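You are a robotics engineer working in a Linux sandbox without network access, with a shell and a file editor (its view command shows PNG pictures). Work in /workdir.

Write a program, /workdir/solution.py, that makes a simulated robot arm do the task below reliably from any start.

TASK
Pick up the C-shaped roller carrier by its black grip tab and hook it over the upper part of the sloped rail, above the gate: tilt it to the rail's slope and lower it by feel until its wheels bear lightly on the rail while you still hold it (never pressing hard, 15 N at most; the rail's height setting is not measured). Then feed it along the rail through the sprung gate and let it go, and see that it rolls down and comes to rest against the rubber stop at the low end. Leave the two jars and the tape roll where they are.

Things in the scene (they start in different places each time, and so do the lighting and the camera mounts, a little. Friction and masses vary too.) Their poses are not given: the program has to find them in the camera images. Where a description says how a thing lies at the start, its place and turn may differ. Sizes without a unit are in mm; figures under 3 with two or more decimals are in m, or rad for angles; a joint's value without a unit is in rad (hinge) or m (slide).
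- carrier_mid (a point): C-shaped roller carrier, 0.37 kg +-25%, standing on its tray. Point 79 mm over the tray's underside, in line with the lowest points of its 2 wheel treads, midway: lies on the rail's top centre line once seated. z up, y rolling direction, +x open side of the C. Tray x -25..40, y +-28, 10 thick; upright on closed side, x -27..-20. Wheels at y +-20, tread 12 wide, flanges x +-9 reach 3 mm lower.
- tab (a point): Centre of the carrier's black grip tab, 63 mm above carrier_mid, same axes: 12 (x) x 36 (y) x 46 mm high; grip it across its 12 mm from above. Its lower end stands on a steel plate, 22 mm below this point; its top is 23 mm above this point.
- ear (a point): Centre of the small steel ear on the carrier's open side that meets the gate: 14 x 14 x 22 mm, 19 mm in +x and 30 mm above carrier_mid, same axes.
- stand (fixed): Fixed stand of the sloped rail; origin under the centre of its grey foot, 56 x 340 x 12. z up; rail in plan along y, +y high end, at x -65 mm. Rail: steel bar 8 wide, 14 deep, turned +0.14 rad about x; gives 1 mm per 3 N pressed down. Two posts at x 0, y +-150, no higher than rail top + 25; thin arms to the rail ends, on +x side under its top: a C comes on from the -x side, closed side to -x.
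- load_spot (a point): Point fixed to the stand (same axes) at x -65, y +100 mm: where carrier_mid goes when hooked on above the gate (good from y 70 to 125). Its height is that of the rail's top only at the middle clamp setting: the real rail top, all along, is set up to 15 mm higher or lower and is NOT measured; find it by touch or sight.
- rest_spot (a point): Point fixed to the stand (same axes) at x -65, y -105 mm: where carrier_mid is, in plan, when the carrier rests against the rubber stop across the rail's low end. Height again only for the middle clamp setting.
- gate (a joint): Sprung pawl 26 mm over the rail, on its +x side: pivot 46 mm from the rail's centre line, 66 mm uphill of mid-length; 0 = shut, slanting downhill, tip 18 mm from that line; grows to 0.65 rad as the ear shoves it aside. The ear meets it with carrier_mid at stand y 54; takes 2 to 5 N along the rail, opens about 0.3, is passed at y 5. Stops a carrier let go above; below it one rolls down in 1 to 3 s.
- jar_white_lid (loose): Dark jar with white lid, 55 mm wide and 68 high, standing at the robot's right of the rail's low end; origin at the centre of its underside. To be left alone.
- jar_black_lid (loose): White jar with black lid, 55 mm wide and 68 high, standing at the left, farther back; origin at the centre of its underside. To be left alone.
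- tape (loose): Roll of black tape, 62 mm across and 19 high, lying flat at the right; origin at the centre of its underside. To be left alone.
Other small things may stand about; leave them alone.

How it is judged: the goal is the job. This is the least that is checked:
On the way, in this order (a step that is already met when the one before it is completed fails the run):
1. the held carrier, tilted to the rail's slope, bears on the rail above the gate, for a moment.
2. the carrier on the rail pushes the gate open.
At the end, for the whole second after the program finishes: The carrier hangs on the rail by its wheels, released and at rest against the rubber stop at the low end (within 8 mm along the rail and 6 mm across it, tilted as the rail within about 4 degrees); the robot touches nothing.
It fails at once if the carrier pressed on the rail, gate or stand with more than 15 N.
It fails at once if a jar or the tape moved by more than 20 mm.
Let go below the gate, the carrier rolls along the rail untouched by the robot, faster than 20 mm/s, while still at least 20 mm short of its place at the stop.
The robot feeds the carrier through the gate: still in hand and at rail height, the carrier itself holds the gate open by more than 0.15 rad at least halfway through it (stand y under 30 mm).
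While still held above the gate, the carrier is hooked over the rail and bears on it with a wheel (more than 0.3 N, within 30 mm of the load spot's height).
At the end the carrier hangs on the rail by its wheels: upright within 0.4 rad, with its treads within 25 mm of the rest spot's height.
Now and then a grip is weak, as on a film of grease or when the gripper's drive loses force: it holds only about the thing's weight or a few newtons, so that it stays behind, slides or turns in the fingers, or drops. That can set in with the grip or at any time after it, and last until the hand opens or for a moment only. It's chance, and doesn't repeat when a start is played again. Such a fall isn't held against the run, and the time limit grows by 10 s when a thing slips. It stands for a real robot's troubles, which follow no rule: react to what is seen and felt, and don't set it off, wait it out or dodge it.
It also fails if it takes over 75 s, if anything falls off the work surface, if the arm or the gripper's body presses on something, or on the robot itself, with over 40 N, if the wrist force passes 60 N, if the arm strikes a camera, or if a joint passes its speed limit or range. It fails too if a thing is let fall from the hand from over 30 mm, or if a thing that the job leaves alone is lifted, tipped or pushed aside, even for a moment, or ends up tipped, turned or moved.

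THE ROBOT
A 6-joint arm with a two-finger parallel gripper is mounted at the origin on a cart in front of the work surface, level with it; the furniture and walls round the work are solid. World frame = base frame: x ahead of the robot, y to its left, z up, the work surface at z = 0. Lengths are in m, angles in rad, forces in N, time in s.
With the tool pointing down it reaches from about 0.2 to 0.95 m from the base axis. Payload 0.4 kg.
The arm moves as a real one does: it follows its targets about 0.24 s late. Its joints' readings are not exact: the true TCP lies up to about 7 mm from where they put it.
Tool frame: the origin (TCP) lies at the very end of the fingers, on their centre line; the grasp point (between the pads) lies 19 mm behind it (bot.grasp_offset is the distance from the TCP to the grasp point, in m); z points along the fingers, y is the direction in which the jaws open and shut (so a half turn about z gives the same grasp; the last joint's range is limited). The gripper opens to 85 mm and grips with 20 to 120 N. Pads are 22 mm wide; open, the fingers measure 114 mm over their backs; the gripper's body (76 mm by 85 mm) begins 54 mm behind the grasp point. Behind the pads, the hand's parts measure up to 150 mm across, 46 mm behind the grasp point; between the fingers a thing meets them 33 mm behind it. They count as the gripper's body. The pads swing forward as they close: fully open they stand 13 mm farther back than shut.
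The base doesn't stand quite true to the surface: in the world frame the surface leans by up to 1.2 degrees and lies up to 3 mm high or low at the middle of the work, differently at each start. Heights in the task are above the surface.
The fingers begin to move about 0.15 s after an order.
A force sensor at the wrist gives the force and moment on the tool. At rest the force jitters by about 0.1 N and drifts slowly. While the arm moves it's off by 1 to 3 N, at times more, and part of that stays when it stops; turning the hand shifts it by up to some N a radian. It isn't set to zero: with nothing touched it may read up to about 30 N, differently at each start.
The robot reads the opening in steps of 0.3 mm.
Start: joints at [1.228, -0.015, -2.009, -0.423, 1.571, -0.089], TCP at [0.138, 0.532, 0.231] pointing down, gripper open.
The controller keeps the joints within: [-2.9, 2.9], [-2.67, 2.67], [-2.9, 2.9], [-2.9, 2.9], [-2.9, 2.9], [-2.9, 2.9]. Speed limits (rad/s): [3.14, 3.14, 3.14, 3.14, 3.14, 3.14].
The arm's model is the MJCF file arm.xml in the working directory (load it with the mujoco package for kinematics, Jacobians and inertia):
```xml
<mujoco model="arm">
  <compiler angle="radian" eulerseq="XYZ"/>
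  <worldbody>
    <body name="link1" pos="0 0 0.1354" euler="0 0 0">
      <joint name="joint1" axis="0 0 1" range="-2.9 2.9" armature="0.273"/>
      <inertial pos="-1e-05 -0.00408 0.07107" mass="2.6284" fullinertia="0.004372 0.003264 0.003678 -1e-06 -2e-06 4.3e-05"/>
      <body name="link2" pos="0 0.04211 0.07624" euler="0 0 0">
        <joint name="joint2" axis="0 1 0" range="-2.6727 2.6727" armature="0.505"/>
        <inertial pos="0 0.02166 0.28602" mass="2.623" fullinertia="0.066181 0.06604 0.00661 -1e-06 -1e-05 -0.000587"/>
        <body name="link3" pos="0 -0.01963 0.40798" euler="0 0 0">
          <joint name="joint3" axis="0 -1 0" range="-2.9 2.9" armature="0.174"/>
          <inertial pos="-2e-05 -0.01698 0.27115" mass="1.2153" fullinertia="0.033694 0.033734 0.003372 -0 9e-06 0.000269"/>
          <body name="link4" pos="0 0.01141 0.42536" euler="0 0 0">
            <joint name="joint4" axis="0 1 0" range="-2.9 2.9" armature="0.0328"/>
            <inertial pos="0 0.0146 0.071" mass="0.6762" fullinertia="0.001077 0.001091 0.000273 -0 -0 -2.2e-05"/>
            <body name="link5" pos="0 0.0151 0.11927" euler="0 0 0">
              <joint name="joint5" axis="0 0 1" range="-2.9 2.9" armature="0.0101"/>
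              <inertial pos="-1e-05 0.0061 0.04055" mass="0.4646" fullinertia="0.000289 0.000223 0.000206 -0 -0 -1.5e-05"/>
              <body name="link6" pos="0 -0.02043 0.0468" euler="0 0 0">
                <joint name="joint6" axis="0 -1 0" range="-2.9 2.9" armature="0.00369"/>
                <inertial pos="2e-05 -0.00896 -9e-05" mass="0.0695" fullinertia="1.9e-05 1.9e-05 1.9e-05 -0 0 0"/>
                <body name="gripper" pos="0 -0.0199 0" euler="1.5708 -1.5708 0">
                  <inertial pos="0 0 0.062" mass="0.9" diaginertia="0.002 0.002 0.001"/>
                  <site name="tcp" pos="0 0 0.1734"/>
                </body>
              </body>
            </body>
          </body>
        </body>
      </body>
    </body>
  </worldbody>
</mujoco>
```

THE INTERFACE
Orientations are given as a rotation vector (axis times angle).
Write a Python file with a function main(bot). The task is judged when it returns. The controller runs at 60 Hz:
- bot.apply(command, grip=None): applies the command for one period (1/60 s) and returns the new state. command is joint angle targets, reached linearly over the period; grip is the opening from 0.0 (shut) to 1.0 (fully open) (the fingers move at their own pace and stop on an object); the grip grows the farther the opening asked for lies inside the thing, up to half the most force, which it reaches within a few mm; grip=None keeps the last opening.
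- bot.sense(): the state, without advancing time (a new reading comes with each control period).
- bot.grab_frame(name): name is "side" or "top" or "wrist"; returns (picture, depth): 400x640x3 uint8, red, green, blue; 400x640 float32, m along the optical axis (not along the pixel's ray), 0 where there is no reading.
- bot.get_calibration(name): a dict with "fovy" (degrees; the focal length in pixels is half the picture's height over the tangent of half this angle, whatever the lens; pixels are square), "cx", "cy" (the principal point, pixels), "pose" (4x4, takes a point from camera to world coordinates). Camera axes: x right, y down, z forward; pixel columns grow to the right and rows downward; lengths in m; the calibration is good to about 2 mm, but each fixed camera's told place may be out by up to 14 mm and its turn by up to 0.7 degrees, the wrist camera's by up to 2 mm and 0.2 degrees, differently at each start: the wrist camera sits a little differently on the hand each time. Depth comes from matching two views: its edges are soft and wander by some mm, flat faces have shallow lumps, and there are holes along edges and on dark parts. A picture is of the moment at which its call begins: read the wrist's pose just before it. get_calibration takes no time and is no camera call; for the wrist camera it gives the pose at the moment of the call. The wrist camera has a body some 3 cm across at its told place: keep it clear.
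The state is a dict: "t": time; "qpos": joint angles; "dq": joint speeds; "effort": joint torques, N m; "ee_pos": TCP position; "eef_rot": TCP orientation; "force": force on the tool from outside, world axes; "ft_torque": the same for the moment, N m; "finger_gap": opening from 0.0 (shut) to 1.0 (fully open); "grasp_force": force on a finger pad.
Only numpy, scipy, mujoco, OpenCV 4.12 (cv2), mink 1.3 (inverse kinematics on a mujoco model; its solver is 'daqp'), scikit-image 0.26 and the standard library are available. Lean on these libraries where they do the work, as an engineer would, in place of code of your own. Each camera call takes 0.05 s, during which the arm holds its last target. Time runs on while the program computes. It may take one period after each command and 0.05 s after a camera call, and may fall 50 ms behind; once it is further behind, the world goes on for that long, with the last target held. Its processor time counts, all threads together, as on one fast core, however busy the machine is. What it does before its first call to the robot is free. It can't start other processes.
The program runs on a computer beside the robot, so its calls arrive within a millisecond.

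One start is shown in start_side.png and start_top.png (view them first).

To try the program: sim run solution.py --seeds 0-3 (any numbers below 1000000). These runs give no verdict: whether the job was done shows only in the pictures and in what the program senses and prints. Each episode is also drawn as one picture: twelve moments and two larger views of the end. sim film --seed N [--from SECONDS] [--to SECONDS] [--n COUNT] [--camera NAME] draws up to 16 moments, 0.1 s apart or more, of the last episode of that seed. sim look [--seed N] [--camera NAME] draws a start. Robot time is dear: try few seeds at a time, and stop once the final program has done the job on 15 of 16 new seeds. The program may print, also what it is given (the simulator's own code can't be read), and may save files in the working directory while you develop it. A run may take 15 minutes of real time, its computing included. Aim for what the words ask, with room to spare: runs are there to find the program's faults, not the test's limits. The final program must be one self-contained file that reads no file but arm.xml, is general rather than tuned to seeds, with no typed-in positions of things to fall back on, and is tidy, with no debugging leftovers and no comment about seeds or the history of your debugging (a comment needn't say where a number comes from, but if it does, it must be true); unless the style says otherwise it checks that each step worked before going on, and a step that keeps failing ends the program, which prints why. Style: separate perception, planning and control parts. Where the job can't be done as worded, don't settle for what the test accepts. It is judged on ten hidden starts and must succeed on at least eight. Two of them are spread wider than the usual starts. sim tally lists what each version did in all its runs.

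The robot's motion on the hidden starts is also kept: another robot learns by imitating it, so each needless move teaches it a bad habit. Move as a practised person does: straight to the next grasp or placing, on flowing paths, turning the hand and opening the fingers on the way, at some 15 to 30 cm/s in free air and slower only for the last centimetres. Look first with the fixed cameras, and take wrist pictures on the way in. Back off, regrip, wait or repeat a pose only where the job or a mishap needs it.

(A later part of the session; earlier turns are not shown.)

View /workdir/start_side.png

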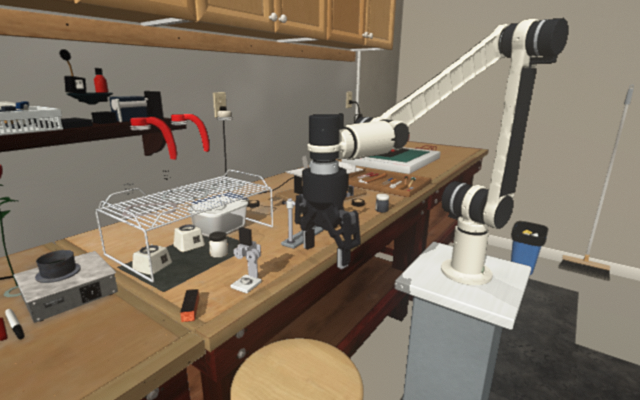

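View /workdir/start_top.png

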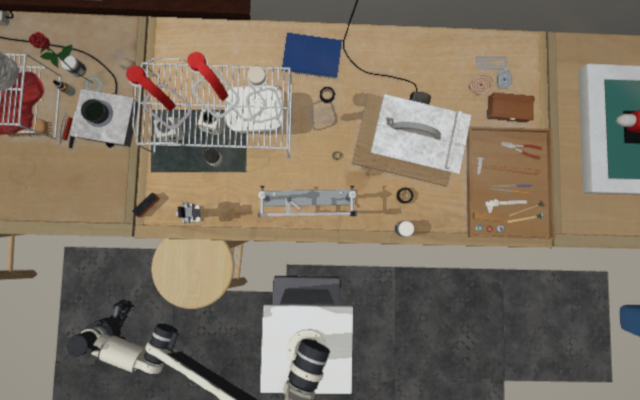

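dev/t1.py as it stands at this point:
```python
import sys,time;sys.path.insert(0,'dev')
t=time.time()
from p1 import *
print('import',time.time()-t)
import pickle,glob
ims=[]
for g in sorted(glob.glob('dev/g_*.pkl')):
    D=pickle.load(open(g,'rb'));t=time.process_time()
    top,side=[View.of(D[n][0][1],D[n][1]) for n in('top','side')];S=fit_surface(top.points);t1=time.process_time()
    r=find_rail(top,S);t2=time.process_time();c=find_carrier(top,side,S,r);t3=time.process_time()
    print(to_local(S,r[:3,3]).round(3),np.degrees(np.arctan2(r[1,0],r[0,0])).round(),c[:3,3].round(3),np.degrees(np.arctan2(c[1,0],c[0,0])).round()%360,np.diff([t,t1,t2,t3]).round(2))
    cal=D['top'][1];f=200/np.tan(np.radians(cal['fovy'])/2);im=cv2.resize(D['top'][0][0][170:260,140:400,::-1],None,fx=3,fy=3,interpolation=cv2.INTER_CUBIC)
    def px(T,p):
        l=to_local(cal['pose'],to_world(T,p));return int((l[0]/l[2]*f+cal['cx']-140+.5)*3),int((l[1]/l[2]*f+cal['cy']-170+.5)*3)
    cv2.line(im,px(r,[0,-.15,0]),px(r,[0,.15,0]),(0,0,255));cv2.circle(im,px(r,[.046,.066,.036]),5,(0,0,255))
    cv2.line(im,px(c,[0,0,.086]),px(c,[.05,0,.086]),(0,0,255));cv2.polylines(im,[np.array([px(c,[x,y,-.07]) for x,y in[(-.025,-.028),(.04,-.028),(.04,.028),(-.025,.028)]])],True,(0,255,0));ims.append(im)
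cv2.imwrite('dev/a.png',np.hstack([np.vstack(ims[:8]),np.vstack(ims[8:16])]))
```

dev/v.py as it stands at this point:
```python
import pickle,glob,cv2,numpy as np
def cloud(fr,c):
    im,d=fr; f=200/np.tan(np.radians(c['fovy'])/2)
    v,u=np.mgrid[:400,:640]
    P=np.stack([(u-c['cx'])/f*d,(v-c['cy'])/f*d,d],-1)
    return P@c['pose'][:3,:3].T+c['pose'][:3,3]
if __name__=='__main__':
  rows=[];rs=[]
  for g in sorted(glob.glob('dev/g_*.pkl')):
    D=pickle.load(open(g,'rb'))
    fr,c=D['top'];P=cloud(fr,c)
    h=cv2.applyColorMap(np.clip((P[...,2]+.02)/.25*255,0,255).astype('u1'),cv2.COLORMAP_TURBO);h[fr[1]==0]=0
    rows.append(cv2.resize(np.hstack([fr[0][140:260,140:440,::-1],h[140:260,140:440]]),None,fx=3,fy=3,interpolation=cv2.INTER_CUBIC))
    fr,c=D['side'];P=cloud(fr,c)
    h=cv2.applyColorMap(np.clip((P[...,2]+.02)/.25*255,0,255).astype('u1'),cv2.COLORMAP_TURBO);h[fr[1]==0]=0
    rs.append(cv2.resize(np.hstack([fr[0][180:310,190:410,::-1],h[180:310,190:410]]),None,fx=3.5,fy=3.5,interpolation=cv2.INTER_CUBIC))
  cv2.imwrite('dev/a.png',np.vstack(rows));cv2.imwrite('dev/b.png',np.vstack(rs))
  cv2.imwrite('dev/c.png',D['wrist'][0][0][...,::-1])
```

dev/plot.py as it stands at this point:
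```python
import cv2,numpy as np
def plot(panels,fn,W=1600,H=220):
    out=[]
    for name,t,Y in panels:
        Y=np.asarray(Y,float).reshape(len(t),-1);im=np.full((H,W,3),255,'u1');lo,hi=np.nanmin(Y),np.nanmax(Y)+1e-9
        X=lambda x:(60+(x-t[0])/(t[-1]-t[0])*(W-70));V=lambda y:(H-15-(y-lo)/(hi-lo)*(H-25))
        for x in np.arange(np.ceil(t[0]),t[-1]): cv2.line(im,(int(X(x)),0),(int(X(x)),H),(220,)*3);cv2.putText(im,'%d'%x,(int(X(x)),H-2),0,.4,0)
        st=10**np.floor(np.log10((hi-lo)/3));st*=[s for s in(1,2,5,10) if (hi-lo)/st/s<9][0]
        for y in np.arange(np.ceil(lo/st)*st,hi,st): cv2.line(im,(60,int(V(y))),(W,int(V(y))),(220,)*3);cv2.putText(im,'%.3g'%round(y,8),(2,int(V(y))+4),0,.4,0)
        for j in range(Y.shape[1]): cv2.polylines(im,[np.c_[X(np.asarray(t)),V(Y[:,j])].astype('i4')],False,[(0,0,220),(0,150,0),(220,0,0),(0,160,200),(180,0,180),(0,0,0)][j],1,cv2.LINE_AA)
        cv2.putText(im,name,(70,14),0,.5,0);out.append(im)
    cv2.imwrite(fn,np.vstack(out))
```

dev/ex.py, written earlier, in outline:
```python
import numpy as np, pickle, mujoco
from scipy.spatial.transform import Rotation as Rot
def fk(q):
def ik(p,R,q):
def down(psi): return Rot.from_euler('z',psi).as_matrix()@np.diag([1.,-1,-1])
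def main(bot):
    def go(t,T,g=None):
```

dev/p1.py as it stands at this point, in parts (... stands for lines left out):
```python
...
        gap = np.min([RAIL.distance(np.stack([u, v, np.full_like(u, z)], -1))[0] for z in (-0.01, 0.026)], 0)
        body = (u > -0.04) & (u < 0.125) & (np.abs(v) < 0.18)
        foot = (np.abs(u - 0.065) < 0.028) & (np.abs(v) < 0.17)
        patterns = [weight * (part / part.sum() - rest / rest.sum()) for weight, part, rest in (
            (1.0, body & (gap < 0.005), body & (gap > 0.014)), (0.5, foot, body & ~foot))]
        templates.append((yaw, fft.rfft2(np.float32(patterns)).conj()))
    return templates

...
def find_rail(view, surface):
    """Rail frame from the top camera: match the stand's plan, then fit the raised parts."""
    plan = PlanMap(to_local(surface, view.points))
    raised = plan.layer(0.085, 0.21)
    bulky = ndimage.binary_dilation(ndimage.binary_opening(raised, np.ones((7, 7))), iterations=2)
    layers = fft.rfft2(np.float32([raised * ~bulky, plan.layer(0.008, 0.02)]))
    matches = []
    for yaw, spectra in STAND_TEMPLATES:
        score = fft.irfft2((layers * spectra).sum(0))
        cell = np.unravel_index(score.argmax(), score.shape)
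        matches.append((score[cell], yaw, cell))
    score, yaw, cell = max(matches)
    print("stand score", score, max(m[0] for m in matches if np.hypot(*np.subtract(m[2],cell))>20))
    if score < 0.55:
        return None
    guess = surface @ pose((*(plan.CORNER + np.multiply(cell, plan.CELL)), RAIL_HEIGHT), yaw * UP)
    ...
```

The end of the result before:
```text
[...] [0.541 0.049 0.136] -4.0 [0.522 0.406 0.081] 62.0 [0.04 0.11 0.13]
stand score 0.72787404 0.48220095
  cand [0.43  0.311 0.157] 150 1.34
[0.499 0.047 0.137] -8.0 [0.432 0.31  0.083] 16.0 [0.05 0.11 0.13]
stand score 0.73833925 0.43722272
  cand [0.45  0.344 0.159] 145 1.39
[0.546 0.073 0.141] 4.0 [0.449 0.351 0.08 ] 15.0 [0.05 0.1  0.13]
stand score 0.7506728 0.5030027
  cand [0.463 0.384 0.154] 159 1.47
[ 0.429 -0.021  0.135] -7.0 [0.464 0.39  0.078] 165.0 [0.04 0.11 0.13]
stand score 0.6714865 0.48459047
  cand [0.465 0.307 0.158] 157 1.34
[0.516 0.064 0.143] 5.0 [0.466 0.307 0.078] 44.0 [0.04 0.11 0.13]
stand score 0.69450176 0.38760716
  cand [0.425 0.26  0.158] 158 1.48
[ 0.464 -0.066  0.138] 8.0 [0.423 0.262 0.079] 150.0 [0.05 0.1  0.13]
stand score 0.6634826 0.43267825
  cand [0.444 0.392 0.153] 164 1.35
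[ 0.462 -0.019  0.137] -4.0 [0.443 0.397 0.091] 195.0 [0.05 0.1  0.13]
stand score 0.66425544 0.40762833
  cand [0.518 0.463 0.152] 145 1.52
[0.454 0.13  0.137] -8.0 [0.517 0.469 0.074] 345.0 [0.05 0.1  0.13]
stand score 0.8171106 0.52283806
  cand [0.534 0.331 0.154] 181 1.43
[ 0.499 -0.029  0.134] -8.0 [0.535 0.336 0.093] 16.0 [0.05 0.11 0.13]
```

```bash
cd /workdir; python - <<'E'
s=open('dev/p1.py').read()
s=s.replace('''        patterns = [weight * (part / part.sum() - rest / rest.sum()) for weight, part, rest in (
            (1.0, body & (gap < 0.005), body & (gap > 0.014)), (0.5, foot, body & ~foot))]
''','''        parts, clear, beside = body & (gap < 0.005), body & (gap > 0.014), body & ~foot
        patterns = [parts / parts.sum() - 3 * clear / clear.sum(), (foot / foot.sum() - beside / beside.sum()) / 2]
''')
s=s.replace('''    raised = plan.layer(0.085, 0.21)
    bulky = ndimage.binary_dilation(ndimage.binary_opening(raised, np.ones((7, 7))), iterations=2)
    layers = fft.rfft2(np.float32([raised * ~bulky, plan.layer(0.008, 0.02)]))
''','''    layers = fft.rfft2(np.array([plan.layer(0.085, 0.21), plan.layer(0.008, 0.02)]))
''').replace("score < 0.55","score < 0.4").replace("if np.hypot(*np.subtract(m[2],cell))>20))","if np.hypot(*np.subtract(m[2],cell))>20 or abs(wrap(m[1]-yaw))>.3))")
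open('dev/p1.py','w').write(s)
E
python dev/t1.py | grep -v cand
cat > dev/p2.py <<'E'


def without_hand(points, tool):
    """The points that do not belong to the gripper."""
    x, y, z = to_local(tool, points).T
    return points[(z > 0.003) | (np.abs(x) > 0.045) | (np.abs(y) > 0.085)]


def track_carrier(view, tool, guess, reach):
    """Carrier resting as `guess` does, at most `reach` from it, in a wrist picture; or None."""
    points = without_hand(view.near(guess[:3, 3], 0.11 + reach), tool)
    x, y, z = to_local(guess, points).T
    points = points[(np.hypot(x, y) < 0.045 + reach) & (z > -0.06 + reach) & (z < 0.09 + reach)]
    if len(points) < 100:
        return None
    guesses = [guess]
    if reach > 0.01:
        local = to_local(guess, points)
        crown = local[local[:, 2] > np.percentile(local[:, 2], 99) - 0.005].mean(0)
        guesses = [guess @ pose(crown - TAB_TOP * UP, yaw * UP) for yaw in np.radians(np.arange(0, 360, 30))]
    poses, shares = CARRIER.fit(thin(points, 250), view.eye, guesses,
                                (0.01, 0.01, 0.01, 0, 0, 0.2), np.geomspace(0.006, 0.0015, 8))
    points = view.near(guess[:3, 3], 0.11 + reach)
    points = points[CARRIER.distance(to_local(poses[shares.argmax()], points))[0] < 0.004]
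    if shares.max() < 0.5:
        print("   carrier share", shares.max())
        return None
    best = CARRIER.fit(thin(without_hand(points, tool), 1200), view.eye, poses[shares.argmax()],
                       (0.01, 0.01, 0.01, 0, 0, 0.2), np.geomspace(0.002, 0.001, 5))
    print("   carrier", shares.max().round(2), best[1].round(2), (difference(guess, best[0][0])[0]*1e3).round(1), np.degrees(difference(guess, best[0][0])[1]).round(1))
    return best[0][0]


def track_held(view, tool, guess):
    """Carrier between the fingers, where it can slide along the pads and turn on them; or None."""
    points = without_hand(view.near(guess[:3, 3], 0.12), tool)
    points = points[CARRIER.distance(to_local(guess, points))[0] < 0.02]
    if len(points) < 100:
        return None
    poses, shares = CARRIER.fit(thin(points, 700), view.eye, guess,
                                (0.002, 0.01, 0.01, 0.1, 0, 0), np.geomspace(0.008, 0.001, 10))
    print("   held", len(points), shares.round(2), (difference(guess, poses[0])[0]*1e3).round(1), np.degrees(difference(guess, poses[0])[1]).round(1), "wheel", wheel_offset(points, poses[0]))
    return poses[0] if shares[0] > 0.35 else None


def wheel_offset(points, carrier):
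    x, y, z = to_local(carrier, points).T
    crown = x[(np.abs(x) < 0.013) & (np.abs(y) > 0.02) & (np.hypot(np.abs(y) - 0.02, z - 0.013) < 0.018) & (z > 0.022)]
    return (np.percentile(crown, [3, 97]) * 1e3).round(1), len(crown)


def track_rail(view, tool, guess, carrier):
    """Rail frame from a wrist picture, or None if too little of the stand shows."""
    points = view.near(guess[:3, 3], 0.2)
    points = without_hand(points[at_rail(points, guess)], tool)
    points = points[CARRIER.distance(to_local(carrier, points))[0] > 0.005]
    if len(points) < 150:
        return None
    guesses = [guess @ pose((x, y, 0)) for x in (-0.008, 0, 0.008) for y in (-0.008, 0, 0.008)]
    poses, shares = RAIL.fit(thin(points, 300), view.eye, guesses,
                             (0.01, 0.003, 0.01, 0, 0, 0.002), np.geomspace(0.008, 0.0015, 8))
    rail = poses[shares.argmax()]
    if shares.max() < 0.5:
        print("   rail share", shares.max())
        return None
    for _ in range(3):
        x, y, z = to_local(rail, points).T
        top = (np.abs(x) < 0.007) & (np.abs(z) < 0.002) & (np.abs(y) < 0.135) & (np.abs(y - 0.066) > 0.012)
        if top.sum() < 60:
            return None
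        x, y, z = x[top], y[top], z[top]
        along = y - y.mean()
        yaw, pitch = np.array([-x @ along, z @ along]) / (along @ along + len(y) * 0.008 ** 2)
        rail = rail @ pose((x.mean(), y.mean(), np.median(z)), (pitch, 0, yaw)) @ pose((0, -y.mean(), 0))
    print("   rail", shares.max().round(2), len(y), (np.array([y.min(), y.max()])*1e3).round(), (difference(guess@pose((0,.1,0)), rail@pose((0,.1,0)))[0]*1e3).round(1), np.degrees(difference(guess, rail)[1]).round(2))
    return rail


# ======================================================================================
# Planning
# ======================================================================================

TCP_ON_TAB = 46 * MM       # fingertips above carrier_mid: 5 mm clear of the plate
APPROACH_GAP = 0.45        # finger opening round the tab
LOAD_Y = 100 * MM          # along the rail: where the carrier is hooked on
RELEASE_Y = -12 * MM       # and where it is let go, past the gate
STANDOFF = np.array([-35 * MM, LOAD_Y, 18 * MM])
HOVER = np.array([0, LOAD_Y, 7 * MM])
TRAVEL_SPEED = 0.19        # mean, m/s
TURN_SPEED = 1.4           # mean, rad/s
WRIST_RANGE = 2.75
POINT_DOWN = np.diag([1.0, -1.0, -1.0])
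CARRIER_OUTLINE = np.array([(x, y, z) for xs, ys, zs in (
    ((-25, 8, 40), (-28, 0, 28), (-79, -69)), ((-27,), (-13, 13), (-55, -40, -25, -10)),
    ((-27, -9, 9), (-36, -20, 0, 20, 36), (-3, 13, 30)), ((26,), (0,), (19, 41)), ((3,), (0,), (-58,)))
    for x in xs for y in ys for z in zs]) * MM


def tool_pose(vector):
    """Tool pose from (x, y, z, tilt about x, tilt about y, yaw)."""
    T = pose(vector[:3], (vector[3], vector[4], 0)) @ pose(rotvec=vector[5] * UP)
    T[:3, :3] = T[:3, :3] @ POINT_DOWN
    return T


def tool_vector(T):
    """Inverse of tool_pose, with the yaw unwrapped to suit the last joint."""
    back = -T[:3, 2]
    tilt = np.cross(UP, back) / np.sinc(np.arccos(np.clip(back[2], -1, 1)) / np.pi)
    heading = Rotation.from_rotvec(-tilt).apply(T[:3, 0])
    middle = neutral_yaw(T[:3, 3])
    return np.r_[T[:3, 3], tilt[:2], middle + wrap(np.arctan2(heading[1], heading[0]) - middle)]


def neutral_yaw(position):
    """Tool yaw at which the last joint is at the middle of its range."""
    return np.arctan2(position[1], position[0]) - np.arcsin(0.049 / max(np.hypot(*position[:2]), 0.1))


def travel_time(start, goal, least=0.4):
    step = goal - start
    return max(least, 0.25 + np.linalg.norm(step[:3]) / TRAVEL_SPEED * 0.85, 0.25 + np.linalg.norm(step[3:]) / TURN_SPEED * 0.85)


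def tab_grips():
    """The two tool poses, in the carrier's frame, that hold the tab from above."""
    return [tool_pose([0, 0, TCP_ON_TAB, 0, 0, yaw]) for yaw in (np.pi / 2, -np.pi / 2)]


def choose_grip(grips, current, *carriers):
    """The grip that takes the carrier through these poses with the least turning of the wrist."""
    def cost(grip):
        vectors = [tool_vector(carrier @ grip) for carrier in carriers]
        excess = sum(max(0, abs(v[5] - neutral_yaw(v)) - WRIST_RANGE) for v in vectors)
        return np.abs(np.diff([current[5]] + [v[5] for v in vectors])).sum() + 100 * excess
    return min(grips, key=cost)


class Path:
    """A tool path as a sum of smooth strokes, which may overlap and be added on the move."""

    def __init__(self, start):
        self.start = np.array(start, float)
        self.strokes = []

    @property
    def end(self):
        return self.start + sum(step for _, _, step in self.strokes)

    @property
    def end_time(self):
        return max((begin + duration for begin, duration, _ in self.strokes), default=0)

    def add(self, step, begin, duration):
        self.strokes.append((begin, duration, np.array(step, float)))

    def at(self, t):
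        return self.start + sum(step * (1 - np.cos(np.pi * min(max((t - begin) / duration, 0), 1))) / 2
                                for begin, duration, step in self.strokes)


def plan_carry(start, grip, rail):
    """Lift, turn and bring the carrier round the rail's high end to the standoff beside it.

    The approach along the rail is held back for just as long as it takes to clear the stand.
    """
    step = tool_vector(rail @ pose(STANDOFF) @ grip) - start
    across = np.r_[rail[:2, 0] * (rail[:2, 0] @ step[:2]), 0, 0, 0, 0]
    along = np.r_[step[:2], 0, 0, 0, 0] - across
    lift, turn = step * (0, 0, 1, 0, 0, 0), step * (0, 0, 0, 1, 1, 1)
    from_behind = rail[:2, 0] @ step[:2] < 0
    turn_time, move_time = travel_time(0, turn), travel_time(0, across + along, 0.8)
    release = np.linalg.inv(grip)
    for wait in np.arange(0, 3, 0.2):
        path = Path(start)
        path.add(lift, 0, 0.9)
        path.add(turn, 0.35, max(turn_time, move_time))
        begin, duration = 0.35, max(turn_time, move_time)
        if from_behind:
            path.add(across, begin, travel_time(0, across) if wait else duration)
            path.add(along, begin + wait, max(duration - wait, travel_time(0, along)))
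        else:
            path.add(across + along, begin + wait, max(duration - wait, move_time))
        outlines = np.array([to_world(tool_pose(path.at(t)) @ release, CARRIER_OUTLINE)
                             for t in np.arange(0.5, path.end_time, 0.08)])
        clearance = stand_clearance(to_local(rail, outlines))
        if clearance > 0.017:
            break
    print("carry plan", wait, clearance, path.end_time)
    return path


def stand_clearance(local):
    """Least distance from points in the rail's frame to the stand, posts included."""
    local = local.reshape(-1, 3)
    local = local[(np.abs(local - (0.04, 0, -0.05)) < (0.07, 0.18, 0.11)).all(1)]
    x, y, z = local.T
    posts = np.hypot(x - 0.065, np.abs(y * np.cos(SLOPE) - z * np.sin(SLOPE)) - 0.15)[z < 0.04] - 0.008
    return min(RAIL.distance(local[z > -0.04])[0].min(initial=1), posts.min(initial=1))


# ======================================================================================
# Control
# ======================================================================================

LAG = 0.24                 # the arm behind its targets
CAMERA_TIME = 0.05


class Arm:
    """Follows a Path one control period at a time and keeps the latest readings."""

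    def __init__(self, bot):
        self.model = mujoco.MjModel.from_xml_path("arm.xml")
        self.data = mujoco.MjData(self.model)
        self.bot = bot
        self.state = bot.sense()
        self.joints = self.state["qpos"].copy()
        self.path = Path(tool_vector(self.tool))
        self.clock = 0.0
        self.opening = None
        self.forces = [self.state["force"]]

    @property
    def tool(self):
        return pose(self.state["ee_pos"], self.state["eef_rot"])

    def force(self, seconds):
        """Mean wrist force over the last moments."""
        return np.mean(self.forces[-max(1, round(seconds / DT)):], 0)

    def move(self, goal, duration, delay=0.0):
        """Add a stroke that makes the path end at `goal`."""
        self.path.add(goal - self.path.end, self.clock + delay, duration)

    def nudge(self, shift):
        self.path.start[:3] += shift

    def step(self):
        self.clock += DT
        self.joints = self._solve(tool_pose(self.path.at(self.clock)))
        self.state = self.bot.apply(self.joints, self.opening)
        self.forces.append(self.state["force"])

    def run_until(self, time):
        while self.clock < time:
            self.step()

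    def look(self, camera="wrist", stride=1):
        """A picture and the tool's pose in it. The path runs on evenly across the pause."""
        self.clock += CAMERA_TIME / 2
        self.step()
        tool, calibration = self.tool, self.bot.get_calibration(camera)
        depth = self.bot.grab_frame(camera)[1]
        self.clock += CAMERA_TIME / 2
        return View.of(depth, calibration, stride), tool

    def _solve(self, target):
        joints, jacobian = self.joints.copy(), np.zeros((6, 6))
        for _ in range(2):
            self.data.qpos[:] = joints
            mujoco.mj_kinematics(self.model, self.data)
            mujoco.mj_comPos(self.model, self.data)
            mujoco.mj_jacSite(self.model, self.data, jacobian[:3], jacobian[3:], 0)
            turn = Rotation.from_matrix(target[:3, :3] @ self.data.site_xmat[0].reshape(3, 3).T).as_rotvec()
            error = np.r_[target[:3, 3] - self.data.site_xpos[0], turn]
            joints += np.linalg.solve(jacobian.T @ jacobian + 1e-5 * np.eye(6), jacobian.T @ error)
        return np.clip(joints, self.model.jnt_range[:, 0] + 0.03, self.model.jnt_range[:, 1] - 0.03)


# ======================================================================================
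# The job
# ======================================================================================

BEARING_FORCE = 2.5


class Job:
    def __init__(self, bot):
        self.arm = Arm(bot)

    def run(self):
        self.survey()
        self.pick()
        self.carry()
        self.seat()
        self.feed()
        self.release()

    def survey(self):
        top, side = self.arm.look("top")[0], self.arm.look("side")[0]
        self.surface = fit_surface(top.points)
        self.rail = self.rail_from_top = find_rail(top, self.surface)
        self.carrier = find_carrier(top, side, self.surface, self.rail)

    def pick(self):
        arm = self.arm
        first = self.carrier
        self.grip = choose_grip(tab_grips(), arm.path.end, self.carrier, self.rail @ pose(HOVER))
        above = tool_vector(self.carrier @ pose(0.075 * UP) @ self.grip)
        duration = travel_time(arm.path.end, above)
        arrival = arm.clock + duration
        arm.move(above, duration)
        arm.move(tool_vector(self.carrier @ self.grip), 1.1, duration - 0.35)
        arm.opening = APPROACH_GAP
        for lead, reach in ((0.6, 0.035), (0.25, 0.008), (-0.1, 0.008)):
            arm.run_until(arrival - lead)
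            view, tool = arm.look(stride=2 if reach > 0.01 else 1)
            if reach > 0.01:
                self.surface = fit_surface(view.near(self.carrier[:3, 3], 0.3))
                self.carrier = self.carrier @ pose(rotvec=np.cross(UP, self.carrier[:3, :3].T @ self.surface[:3, 2]))
            seen = track_carrier(view, tool, self.carrier, reach)
            if seen is not None:
                self.carrier = seen
                arm.move(tool_vector(self.carrier @ self.grip), 0.5)
        self.rail = pose(np.r_[(self.carrier - first)[:2, 3], 0]) @ self.rail
        arm.run_until(arm.path.end_time + 0.05)
        arm.opening = 0.0
        deadline = arm.clock + 1.2
        while arm.state["grasp_force"] < 15 and arm.clock < deadline:
            arm.step()
        print("grip", arm.state["t"], arm.state["finger_gap"], arm.state["grasp_force"])

    def observe(self):
        view, tool = self.arm.look()
        print("t", round(self.arm.state["t"], 2), (to_local(self.rail, (tool @ np.linalg.inv(self.grip))[:3, 3]) * 1e3).round(1))
        held = track_held(view, tool, tool @ np.linalg.inv(self.grip))
        if held is not None:
            self.grip = np.linalg.inv(held) @ tool
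        rail = track_rail(view, tool, self.rail, tool @ np.linalg.inv(self.grip))
        if rail is not None:
            self.rail = rail

    def goal(self, place):
        return tool_vector(self.rail @ pose(place) @ self.grip)

    def place(self):
        """carrier_mid in the rail's frame, from the joints' readings."""
        return to_local(self.rail, (self.arm.tool @ np.linalg.inv(self.grip))[:3, 3])

    def carry(self):
        arm = self.arm
        plan = plan_carry(arm.path.end, self.grip, self.rail)
        for begin, duration, step in plan.strokes:
            arm.path.add(step, arm.clock + begin, duration)
        arrival = arm.clock + plan.end_time
        arm.run_until(arm.clock + 0.55)
        while arm.clock < arrival - 0.15:
            self.observe()
            arm.move(self.goal(STANDOFF), 0.5)
            arm.run_until(min(arm.clock + 0.3, arrival - 0.15))
        self.observe()
        arm.move(self.goal(STANDOFF), 0.4)
        arm.move(self.goal(STANDOFF * (0, 1, 1)), 0.7)
        arm.move(self.goal(HOVER), 0.7, 0.3)
        arm.run_until(arm.clock + 0.6)
        self.observe()
        arm.move(self.goal(HOVER), 0.3)
        arm.run_until(arm.path.end_time + 0.1)
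        self.observe()
        arm.move(self.goal(HOVER), 0.3)

    def seat(self):
        arm = self.arm
        axes = self.rail[:3, :3]
        self.zero = arm.force(0.2)
        settled, lowered = 0, 0
        while settled < 0.3 and lowered < 0.02:
            force, place = (arm.force(0.06) - self.zero) @ axes, self.place()
            speed = 1.0 * MM * (BEARING_FORCE - force[2]) + (5 * MM if lowered < 4 * MM else 0)
            lowered += speed * DT
            arm.nudge(axes @ (-1.0 * place[0], 0, -speed) * DT)
            arm.step()
            settled = settled + DT if force[2] > 1.2 else 0
        print("seated", arm.state["t"], self.place() * 1e3, force)

    def feed(self):
        arm = self.arm
        axes = self.rail[:3, :3]
        arm.path.add(np.r_[axes[:, 1] * (RELEASE_Y - LOAD_Y), 0, 0, 0], arm.clock, 3.0)
        n = 0
        while arm.clock < arm.path.end_time + 0.1:
            force, place = (arm.force(0.06) - self.zero) @ axes, self.place()
            arm.nudge(axes @ (-1.0 * place[0], 0, -1.0 * MM * (BEARING_FORCE - force[2])) * DT)
            arm.step()
            n += 1
            if n % 10 == 0:
                print((place * 1e3).round(1), force.round(1))
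        self.observe()

    def release(self):
        arm = self.arm
        arm.opening = APPROACH_GAP
        arm.run_until(arm.clock + 0.4)
        arm.move(arm.path.end + np.r_[self.rail[:3, 2] * 0.08, 0, 0, 0], 0.8)
        arm.run_until(arm.clock + 2.5)
        arm.look()
        arm.look("top")


def main(bot):
    Job(bot).run()
E
cat > dev/rec.py <<'E'


# ---- development recorder
import pickle, time, os
_main = main
class _Rec:
    def __init__(s, bot): s.b = bot; s.log = []; s.frames = []; s.grasp_offset = bot.grasp_offset; s.job = None; s.first=None
    def sense(s): return s.b.sense()
    def get_calibration(s, n): return s.b.get_calibration(n)
    def grab_frame(s, n):
        c = s.b.get_calibration(n); st = s.b.sense(); f = s.b.grab_frame(n); s.frames.append((n, f, c, st)); return f
    def apply(s, q, g=None):
        g = inject(s, g)
        st = s.b.apply(q, g); j = s.job
        s.log.append((np.array(q), g, st, getattr(j, 'rail', None), getattr(j, 'grip', None), getattr(j, 'zero', None))); return st
def inject(s, g): return g
_init = Job.__init__
def _i(self, bot): bot.job = self; _init(self, bot)
Job.__init__ = _i
def main(bot):
    r = _Rec(bot)
    try: _main(r)
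    finally:
        key = '%05d' % (abs(r.frames[0][2]['pose'][0, 3]) * 1e7 % 1e5); print('key', key)
        pickle.dump((r.log, r.frames), open('/workdir/dev/r_%s.pkl' % key, 'wb'))
E
sed -i 's/^    print("stand score.*$//; s/^        print("  cand.*$//' dev/p1.py
cat dev/p1.py dev/p2.py dev/rec.py > dev/run.py; sim run dev/run.py --seeds 0,5
```

```text
import 4.747769355773926
stand score 0.6271703 0.4899309
[ 0.434 -0.06   0.135] -8.0 [0.533 0.375 0.099] 196.0 [0.03 0.08 0.13]
stand score 0.7671672 0.45916018
[ 0.514 -0.082  0.14 ] -9.0 [0.529 0.482 0.089] 181.0 [0.05 0.08 0.14]
stand score 0.71293366 0.38462025
[0.499 0.042 0.136] 4.0 [0.497 0.404 0.087] 196.0 [0.05 0.09 0.13]
stand score 0.6491178 0.37298775
[ 0.468 -0.013  0.133] 8.0 [0.501 0.345 0.078] 225.0 [0.05 0.08 0.12]
stand score 0.67800957 0.4855914
[ 0.494 -0.047  0.13 ] -5.0 [0.582 0.219 0.077] 30.0 [0.05 0.09 0.11]
stand score 0.7864455 0.42785034
[0.466 0.03  0.137] -8.0 [0.487 0.496 0.082] 329.0 [0.03 0.09 0.13]
stand score 0.6426211 0.42484096
[ 0.446 -0.014  0.146] -3.0 [0.528 0.257 0.085] 135.0 [0.05 0.09 0.13]
stand score 0.753407 0.43464366
[0.541 0.049 0.136] -4.0 [0.522 0.406 0.081] 62.0 [0.05 0.1  0.13]
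stand score 0.72787404 0.42914644
[0.499 0.047 0.137] -8.0 [0.432 0.31  0.083] 16.0 [0.05 0.08 0.14]
stand score 0.7383393 0.39205733
[0.546 0.073 0.141] 4.0 [0.449 0.351 0.08 ] 15.0 [0.03 0.09 0.11]
stand score 0.75067276 0.43600118
[ 0.429 -0.021  0.135] -7.0 [0.464 0.39  0.078] 165.0 [0.05 0.09 0.13]
stand score 0.6714864 0.42014542
[0.516 0.064 0.143] 5.0 [0.466 0.307 0.078] 44.0 [0.05 0.09 0.13]
stand score 0.69450176 0.36574808
[ 0.464 -0.066  0.138] 8.0 [0.423 0.262 0.079] 150.0 [0.03 0.09 0.13]
stand score 0.66348255 0.40252763
[ 0.462 -0.019  0.137] -4.0 [0.443 0.397 0.091] 195.0 [0.05 0.09 0.13]
stand score 0.66425544 0.39606616
[0.454 0.13  0.137] -8.0 [0.517 0.469 0.074] 345.0 [0.05 0.08 0.13]
stand score 0.8171107 0.48598716
[ 0.499 -0.029  0.134] -8.0 [0.535 0.336 0.093] 16.0 [0.05 0.09 0.13]
seed 0: stopped at 3.95 s: the program stopped with an error, or used up its computing time (3.95 s)
  peaks (forces smoothed over 0.04 s; joint_speed as a share of its limit): {'wrist_N': 2.31, 'joint_speed': 0.2}
  printed:
    Traceback (most recent call last):
      File "/workdir/dev/run.py", line 713, in main
        try: _main(r)
             ~~~~~^^^
      File "/workdir/dev/run.py", line 691, in main
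        Job(bot).run()
        ~~~~~~~~~~~~^^
      File "/workdir/dev/run.py", line 574, in run
        self.carry()
        ~~~~~~~~~~^^
      File "/workdir/dev/run.py", line 638, in carry
        self.observe()
        ~~~~~~~~~~~~^^
      File "/workdir/dev/run.py", line 616, in observe
        held = track_held(view, tool, tool @ np.linalg.inv(self.grip))
      File "/workdir/dev/run.py", line 331, in track_held
        print("   held", len(points), shares.round(2), (difference(guess, poses[0])[0]*1e3).round(1), np.degrees(difference(guess, poses[0])[1]).round(1), "wheel", wheel_offset(points, poses[0]))
                                                                                                                                                                    ~~~~~~~~~~~~^^^^^^^^^^^^^^^^^^
      File "/workdir/dev/run.py", line 338, in wheel_offset
        return (np.percentile(crown, [3, 97]) * 1e3).round(1), len(crown)
                ~~~~~~~~~~~~~^^^^^^^^^^^^^^^^
    IndexError: index -1 is out of bounds for axis 0 with size 0
       carrier 0.9 [0.73] [5.  3.3 2. ] [-0.  -0.   5.1]
       carrier 0.91 [0.73] [ 0.6  0.8 -0. ] [-0.  -0.  -0.5]
       carrier 0.92 [0.78] [-0.2  0.  -0. ] [-0.  -0.   0.1]
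    grip 3.3167 0.13377049180327868 60.14269530773163
    carry plan 2.8000000000000003 0.015071500599170428 5.500925722720018
    t 3.9 [ -70.7  548.4 -107. ]
    key 79277
seed 5: ran (19.43 s, 0.05 s of it while the program computed)
  peaks (forces smoothed over 0.04 s; joint_speed as a share of its limit): {'wrist_N': 4.52, 'joint_speed': 0.33}
  printed:
       carrier 0.9 [0.73] [3.5 4.1 8.7] [0.  0.  9.6]
       carrier 0.92 [0.75] [-0.  -0.2 -0.1] [ 0.  -0.   1.1]
    grip 4.05 0.13377049180327868 58.819504380226135
    carry plan 2.8000000000000003 0.012350574435453641 4.203968316549668
    t 4.63 [ 69.3 264.  -61. ]
       held 5747 [0.8] [ 0.4  0.5 -0.6] [-0.  0. -0.] wheel (array([-7.4,  9. ]), 658)
    t 5.02 [ 17.8 272.5 -14.3]
       held 5695 [0.78] [-0.1  0.3  0.1] [ 0. -0. -0.] wheel (array([-7.3,  9.1]), 622)
    t 5.4 [-30.5 277.3  -7.2]
       held 5690 [0.81] [ 0.1  0.2 -0.1] [ 0.4 -0.  -0. ] wheel (array([-7.2,  9. ]), 624)
    t 5.78 [-34.2 278.9  -7.3]
       held 5701 [0.78] [ 0.1 -0.2  0.2] [-0.4 -0.  -0. ] wheel (array([-7.3,  9.4]), 641)
    t 6.17 [-34.8 277.6  -8.4]
       held 5721 [0.79] [-0.1 -0.  -0.1] [-0. -0. -0.] wheel (array([-7.7,  9. ]), 645)
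    t 6.55 [-35.1 277.5  -9.1]
       held 5730 [0.8] [0.2 0.1 0.1] [ 0.1 -0.  -0. ] wheel (array([-7.4,  8.9]), 633)
    t 6.93 [-34.8 277.7  -9. ]
       held 5717 [0.82] [-0.1 -0.  -0. ] [ 0. -0. -0.] wheel (array([-7.5,  9. ]), 641)
    t 7.32 [-34.8 277.3  -9. ]
       held 5723 [0.78] [ 0.  -0.2  0. ] [-0.2  0.  -0. ] wheel (array([-7.6,  9. ]), 648)
    t 7.7 [-34.6 246.3  -3.9]
       held 5734 [0.8] [-0.2  0.1 -0. ] [-0.2  0.  -0. ] wheel (array([-7.1,  9.2]), 644)
       rail share 0.35772692624113994
    t 8.08 [-33.8 158.    9.7]
       held 5716 [0.79] [ 0.1 -0.1  0.1] [ 0.2  0.  -0. ] wheel (array([-7.7,  8.8]), 651)
       rail 0.54 200 [ 22. 135.] [ 5.5 -1.  -1.5] [ 0.51 -0.    0.23]
    t 8.15 [-39.  144.3  13.2]
       held 5502 [0.81] [ 0.1  0.2 -0.1] [ 0.1 -0.  -0. ] wheel (array([-7.3,  9.1]), 644)
       rail 0.57 345 [  4. 135.] [ 0.1 -0.6  0.1] [-0.1   0.   -0.02]
    t 8.82 [-16.3 101.9  16.7]
       held 5189 [0.77] [-0.  -0.1 -0. ] [-0.  0. -0.] wheel (array([-7.2,  9.2]), 637)
       rail 0.68 403 [-10. 135.] [ 0.5 -0.4 -0. ] [-0.02 -0.    0.57]
    t 9.32 [ -0.5 100.1   8.4]
       held 5791 [0.78] [ 0.2  0.2 -0.1] [ 0.3 -0.  -0. ] wheel (array([-7.6,  9. ]), 652)
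       rail 0.63 67 [130. 135.] [0.1 0.  0. ] [-0.17 -0.   -0.2 ]
    seated 11.9167 [  0.17582284 100.06011102  -1.21890845] [-0.64945792 -0.31385814  2.58208176]
    [  0.2 100.   -1.3] [-0.4 -0.2  2.9]
    [  0.1 100.   -1.4] [ 0.2 -0.1  3.1]
    [ 0.1 98.4 -1.5] [ 0.4 -0.1  3.4]
    [ 0.1 94.7 -1.5] [ 0.1 -0.3  3.2]
    [ 0.1 89.5 -1.6] [ 0.  -0.   3.3]
    [ 0.  83.2 -1.5] [0.6 0.1 3. ]
    [-0.2 75.7 -1.5] [ 0.4 -0.2  2.9]
    [-0.4 67.4 -1.3] [ 0.4 -0.   1.6]
    [-0.6 58.4 -1. ] [0.  0.4 1.7]
    [-0.7 50.9 -1.6] [-2.3  2.7  3.2]
    [-0.7 40.2 -1.7] [-2.5  1.3  2.5]
    [-0.7 29.2 -1.8] [-2.5  1.   3.7]
    [-0.8 19.3 -1.8] [-2.5  0.3  3.3]
    [-0.5 10.3 -1.7] [-0.2  0.9  3.3]
    [-0.5  3.3 -1.7] [-0.1 -0.3  2.9]
    [-0.2 -2.1 -1.5] [-0.9  0.   2.8]
    [ 0.2 -6.4 -1.3] [-0.5  0.1  2.1]
    [ 0.2 -9.5 -1.2] [-1.1 -0.3  2. ]
    t 15.03 [  0.3 -11.   -1.1]
       held 5864 [0.74] [-0.2 -0.1  0.1] [-0.1  0.  -0. ] wheel (array([-7.2,  9.1]), 641)
       rail 0.88 1442 [ 21. 118.] [-0.2 -0.2 -0.8] [ 0.25 -0.   -0.3 ]
    key 86127
seed 0 drawn, picture: /workdir/pics/film_19_0.png
seed 5 drawn, picture: /workdir/pics/film_19_5.png
2 run
```

View /workdir/pics/film_19_5.png

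```bash
cd /workdir; cat > dev/show.py <<'E'
import sys;sys.path.insert(0,'dev')
from v import *
from plot import plot
from ex import fk
from scipy.spatial.transform import Rotation as Rot
log,F=pickle.load(open('dev/r_%s.pkl'%sys.argv[1],'rb'))
W=[f for f in F if f[0]=='wrist']
idx=[int(x) for x in sys.argv[2].split(',')] if len(sys.argv)>2 else np.linspace(0,len(W)-1,6).astype(int)
ims=[]
for i in idx:
    im=W[i][1][0][...,::-1].copy();cv2.putText(im,'%d t=%.2f'%(i,W[i][3]['t']),(5,20),0,.6,(0,0,255));ims.append(im)
while len(ims)%3: ims.append(ims[0]*0)
cv2.imwrite('dev/b.png',np.vstack([np.hstack(ims[i:i+3]) for i in range(0,len(ims),3)]))
print([round(w[3]['t'],2) for w in W])
t=np.array([l[2]['t'] for l in log]);g=lambda k:np.array([l[2][k] for l in log]);P=g('ee_pos')
v=np.linalg.norm(np.gradient(P,t,axis=0),axis=1)
plot([('pos',t,P),('speed',t,v),('dq',t,g('dq')),('force',t,g('force')-g('force')[0]),('tq',t,g('ft_torque')),('gap,gf',t,np.c_[g('finger_gap')*85,g('grasp_force')])],'dev/a.png',H=190)
E
python dev/show.py 86127 0,2,11,13,15,16; python dev/show.py 79277 2,3,4; cp dev/b.png dev/c.png;  python dev/show.py 86127 0,2,11,13,15,16
```

View /workdir/dev/a.png

View /workdir/dev/b.png

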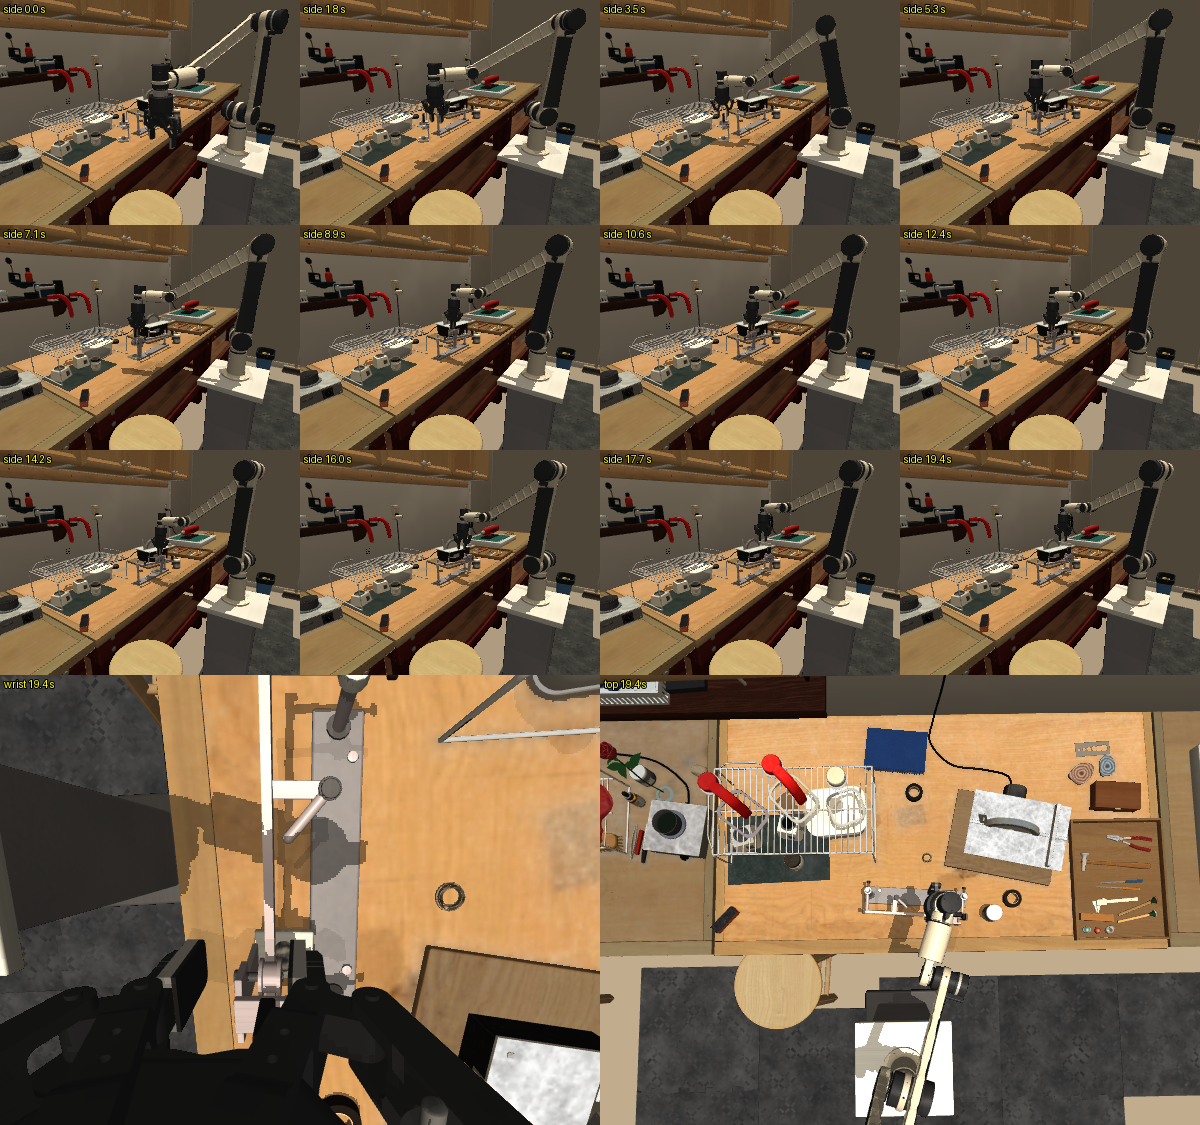

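```text
[2.32, 2.67, 3.02, 4.63, 5.02, 5.4, 5.78, 6.17, 6.55, 6.93, 7.32, 7.7, 8.08, 8.15, 8.82, 9.32, 15.03, 18.02]
[2.32, 2.67, 3.02, 4.63, 5.02, 5.4, 5.78, 6.17, 6.55, 6.93, 7.32, 7.7, 8.08, 8.15, 8.82, 9.32, 15.03, 18.02]
Traceback (most recent call last):
  File "/workdir/dev/show.py", line 11, in <module>
    im=W[i][1][0][...,::-1].copy();cv2.putText(im,'%d t=%.2f'%(i,W[i][3]['t']),(5,20),0,.6,(0,0,255));ims.append(im)
       ~^^^
IndexError: list index out of range
```

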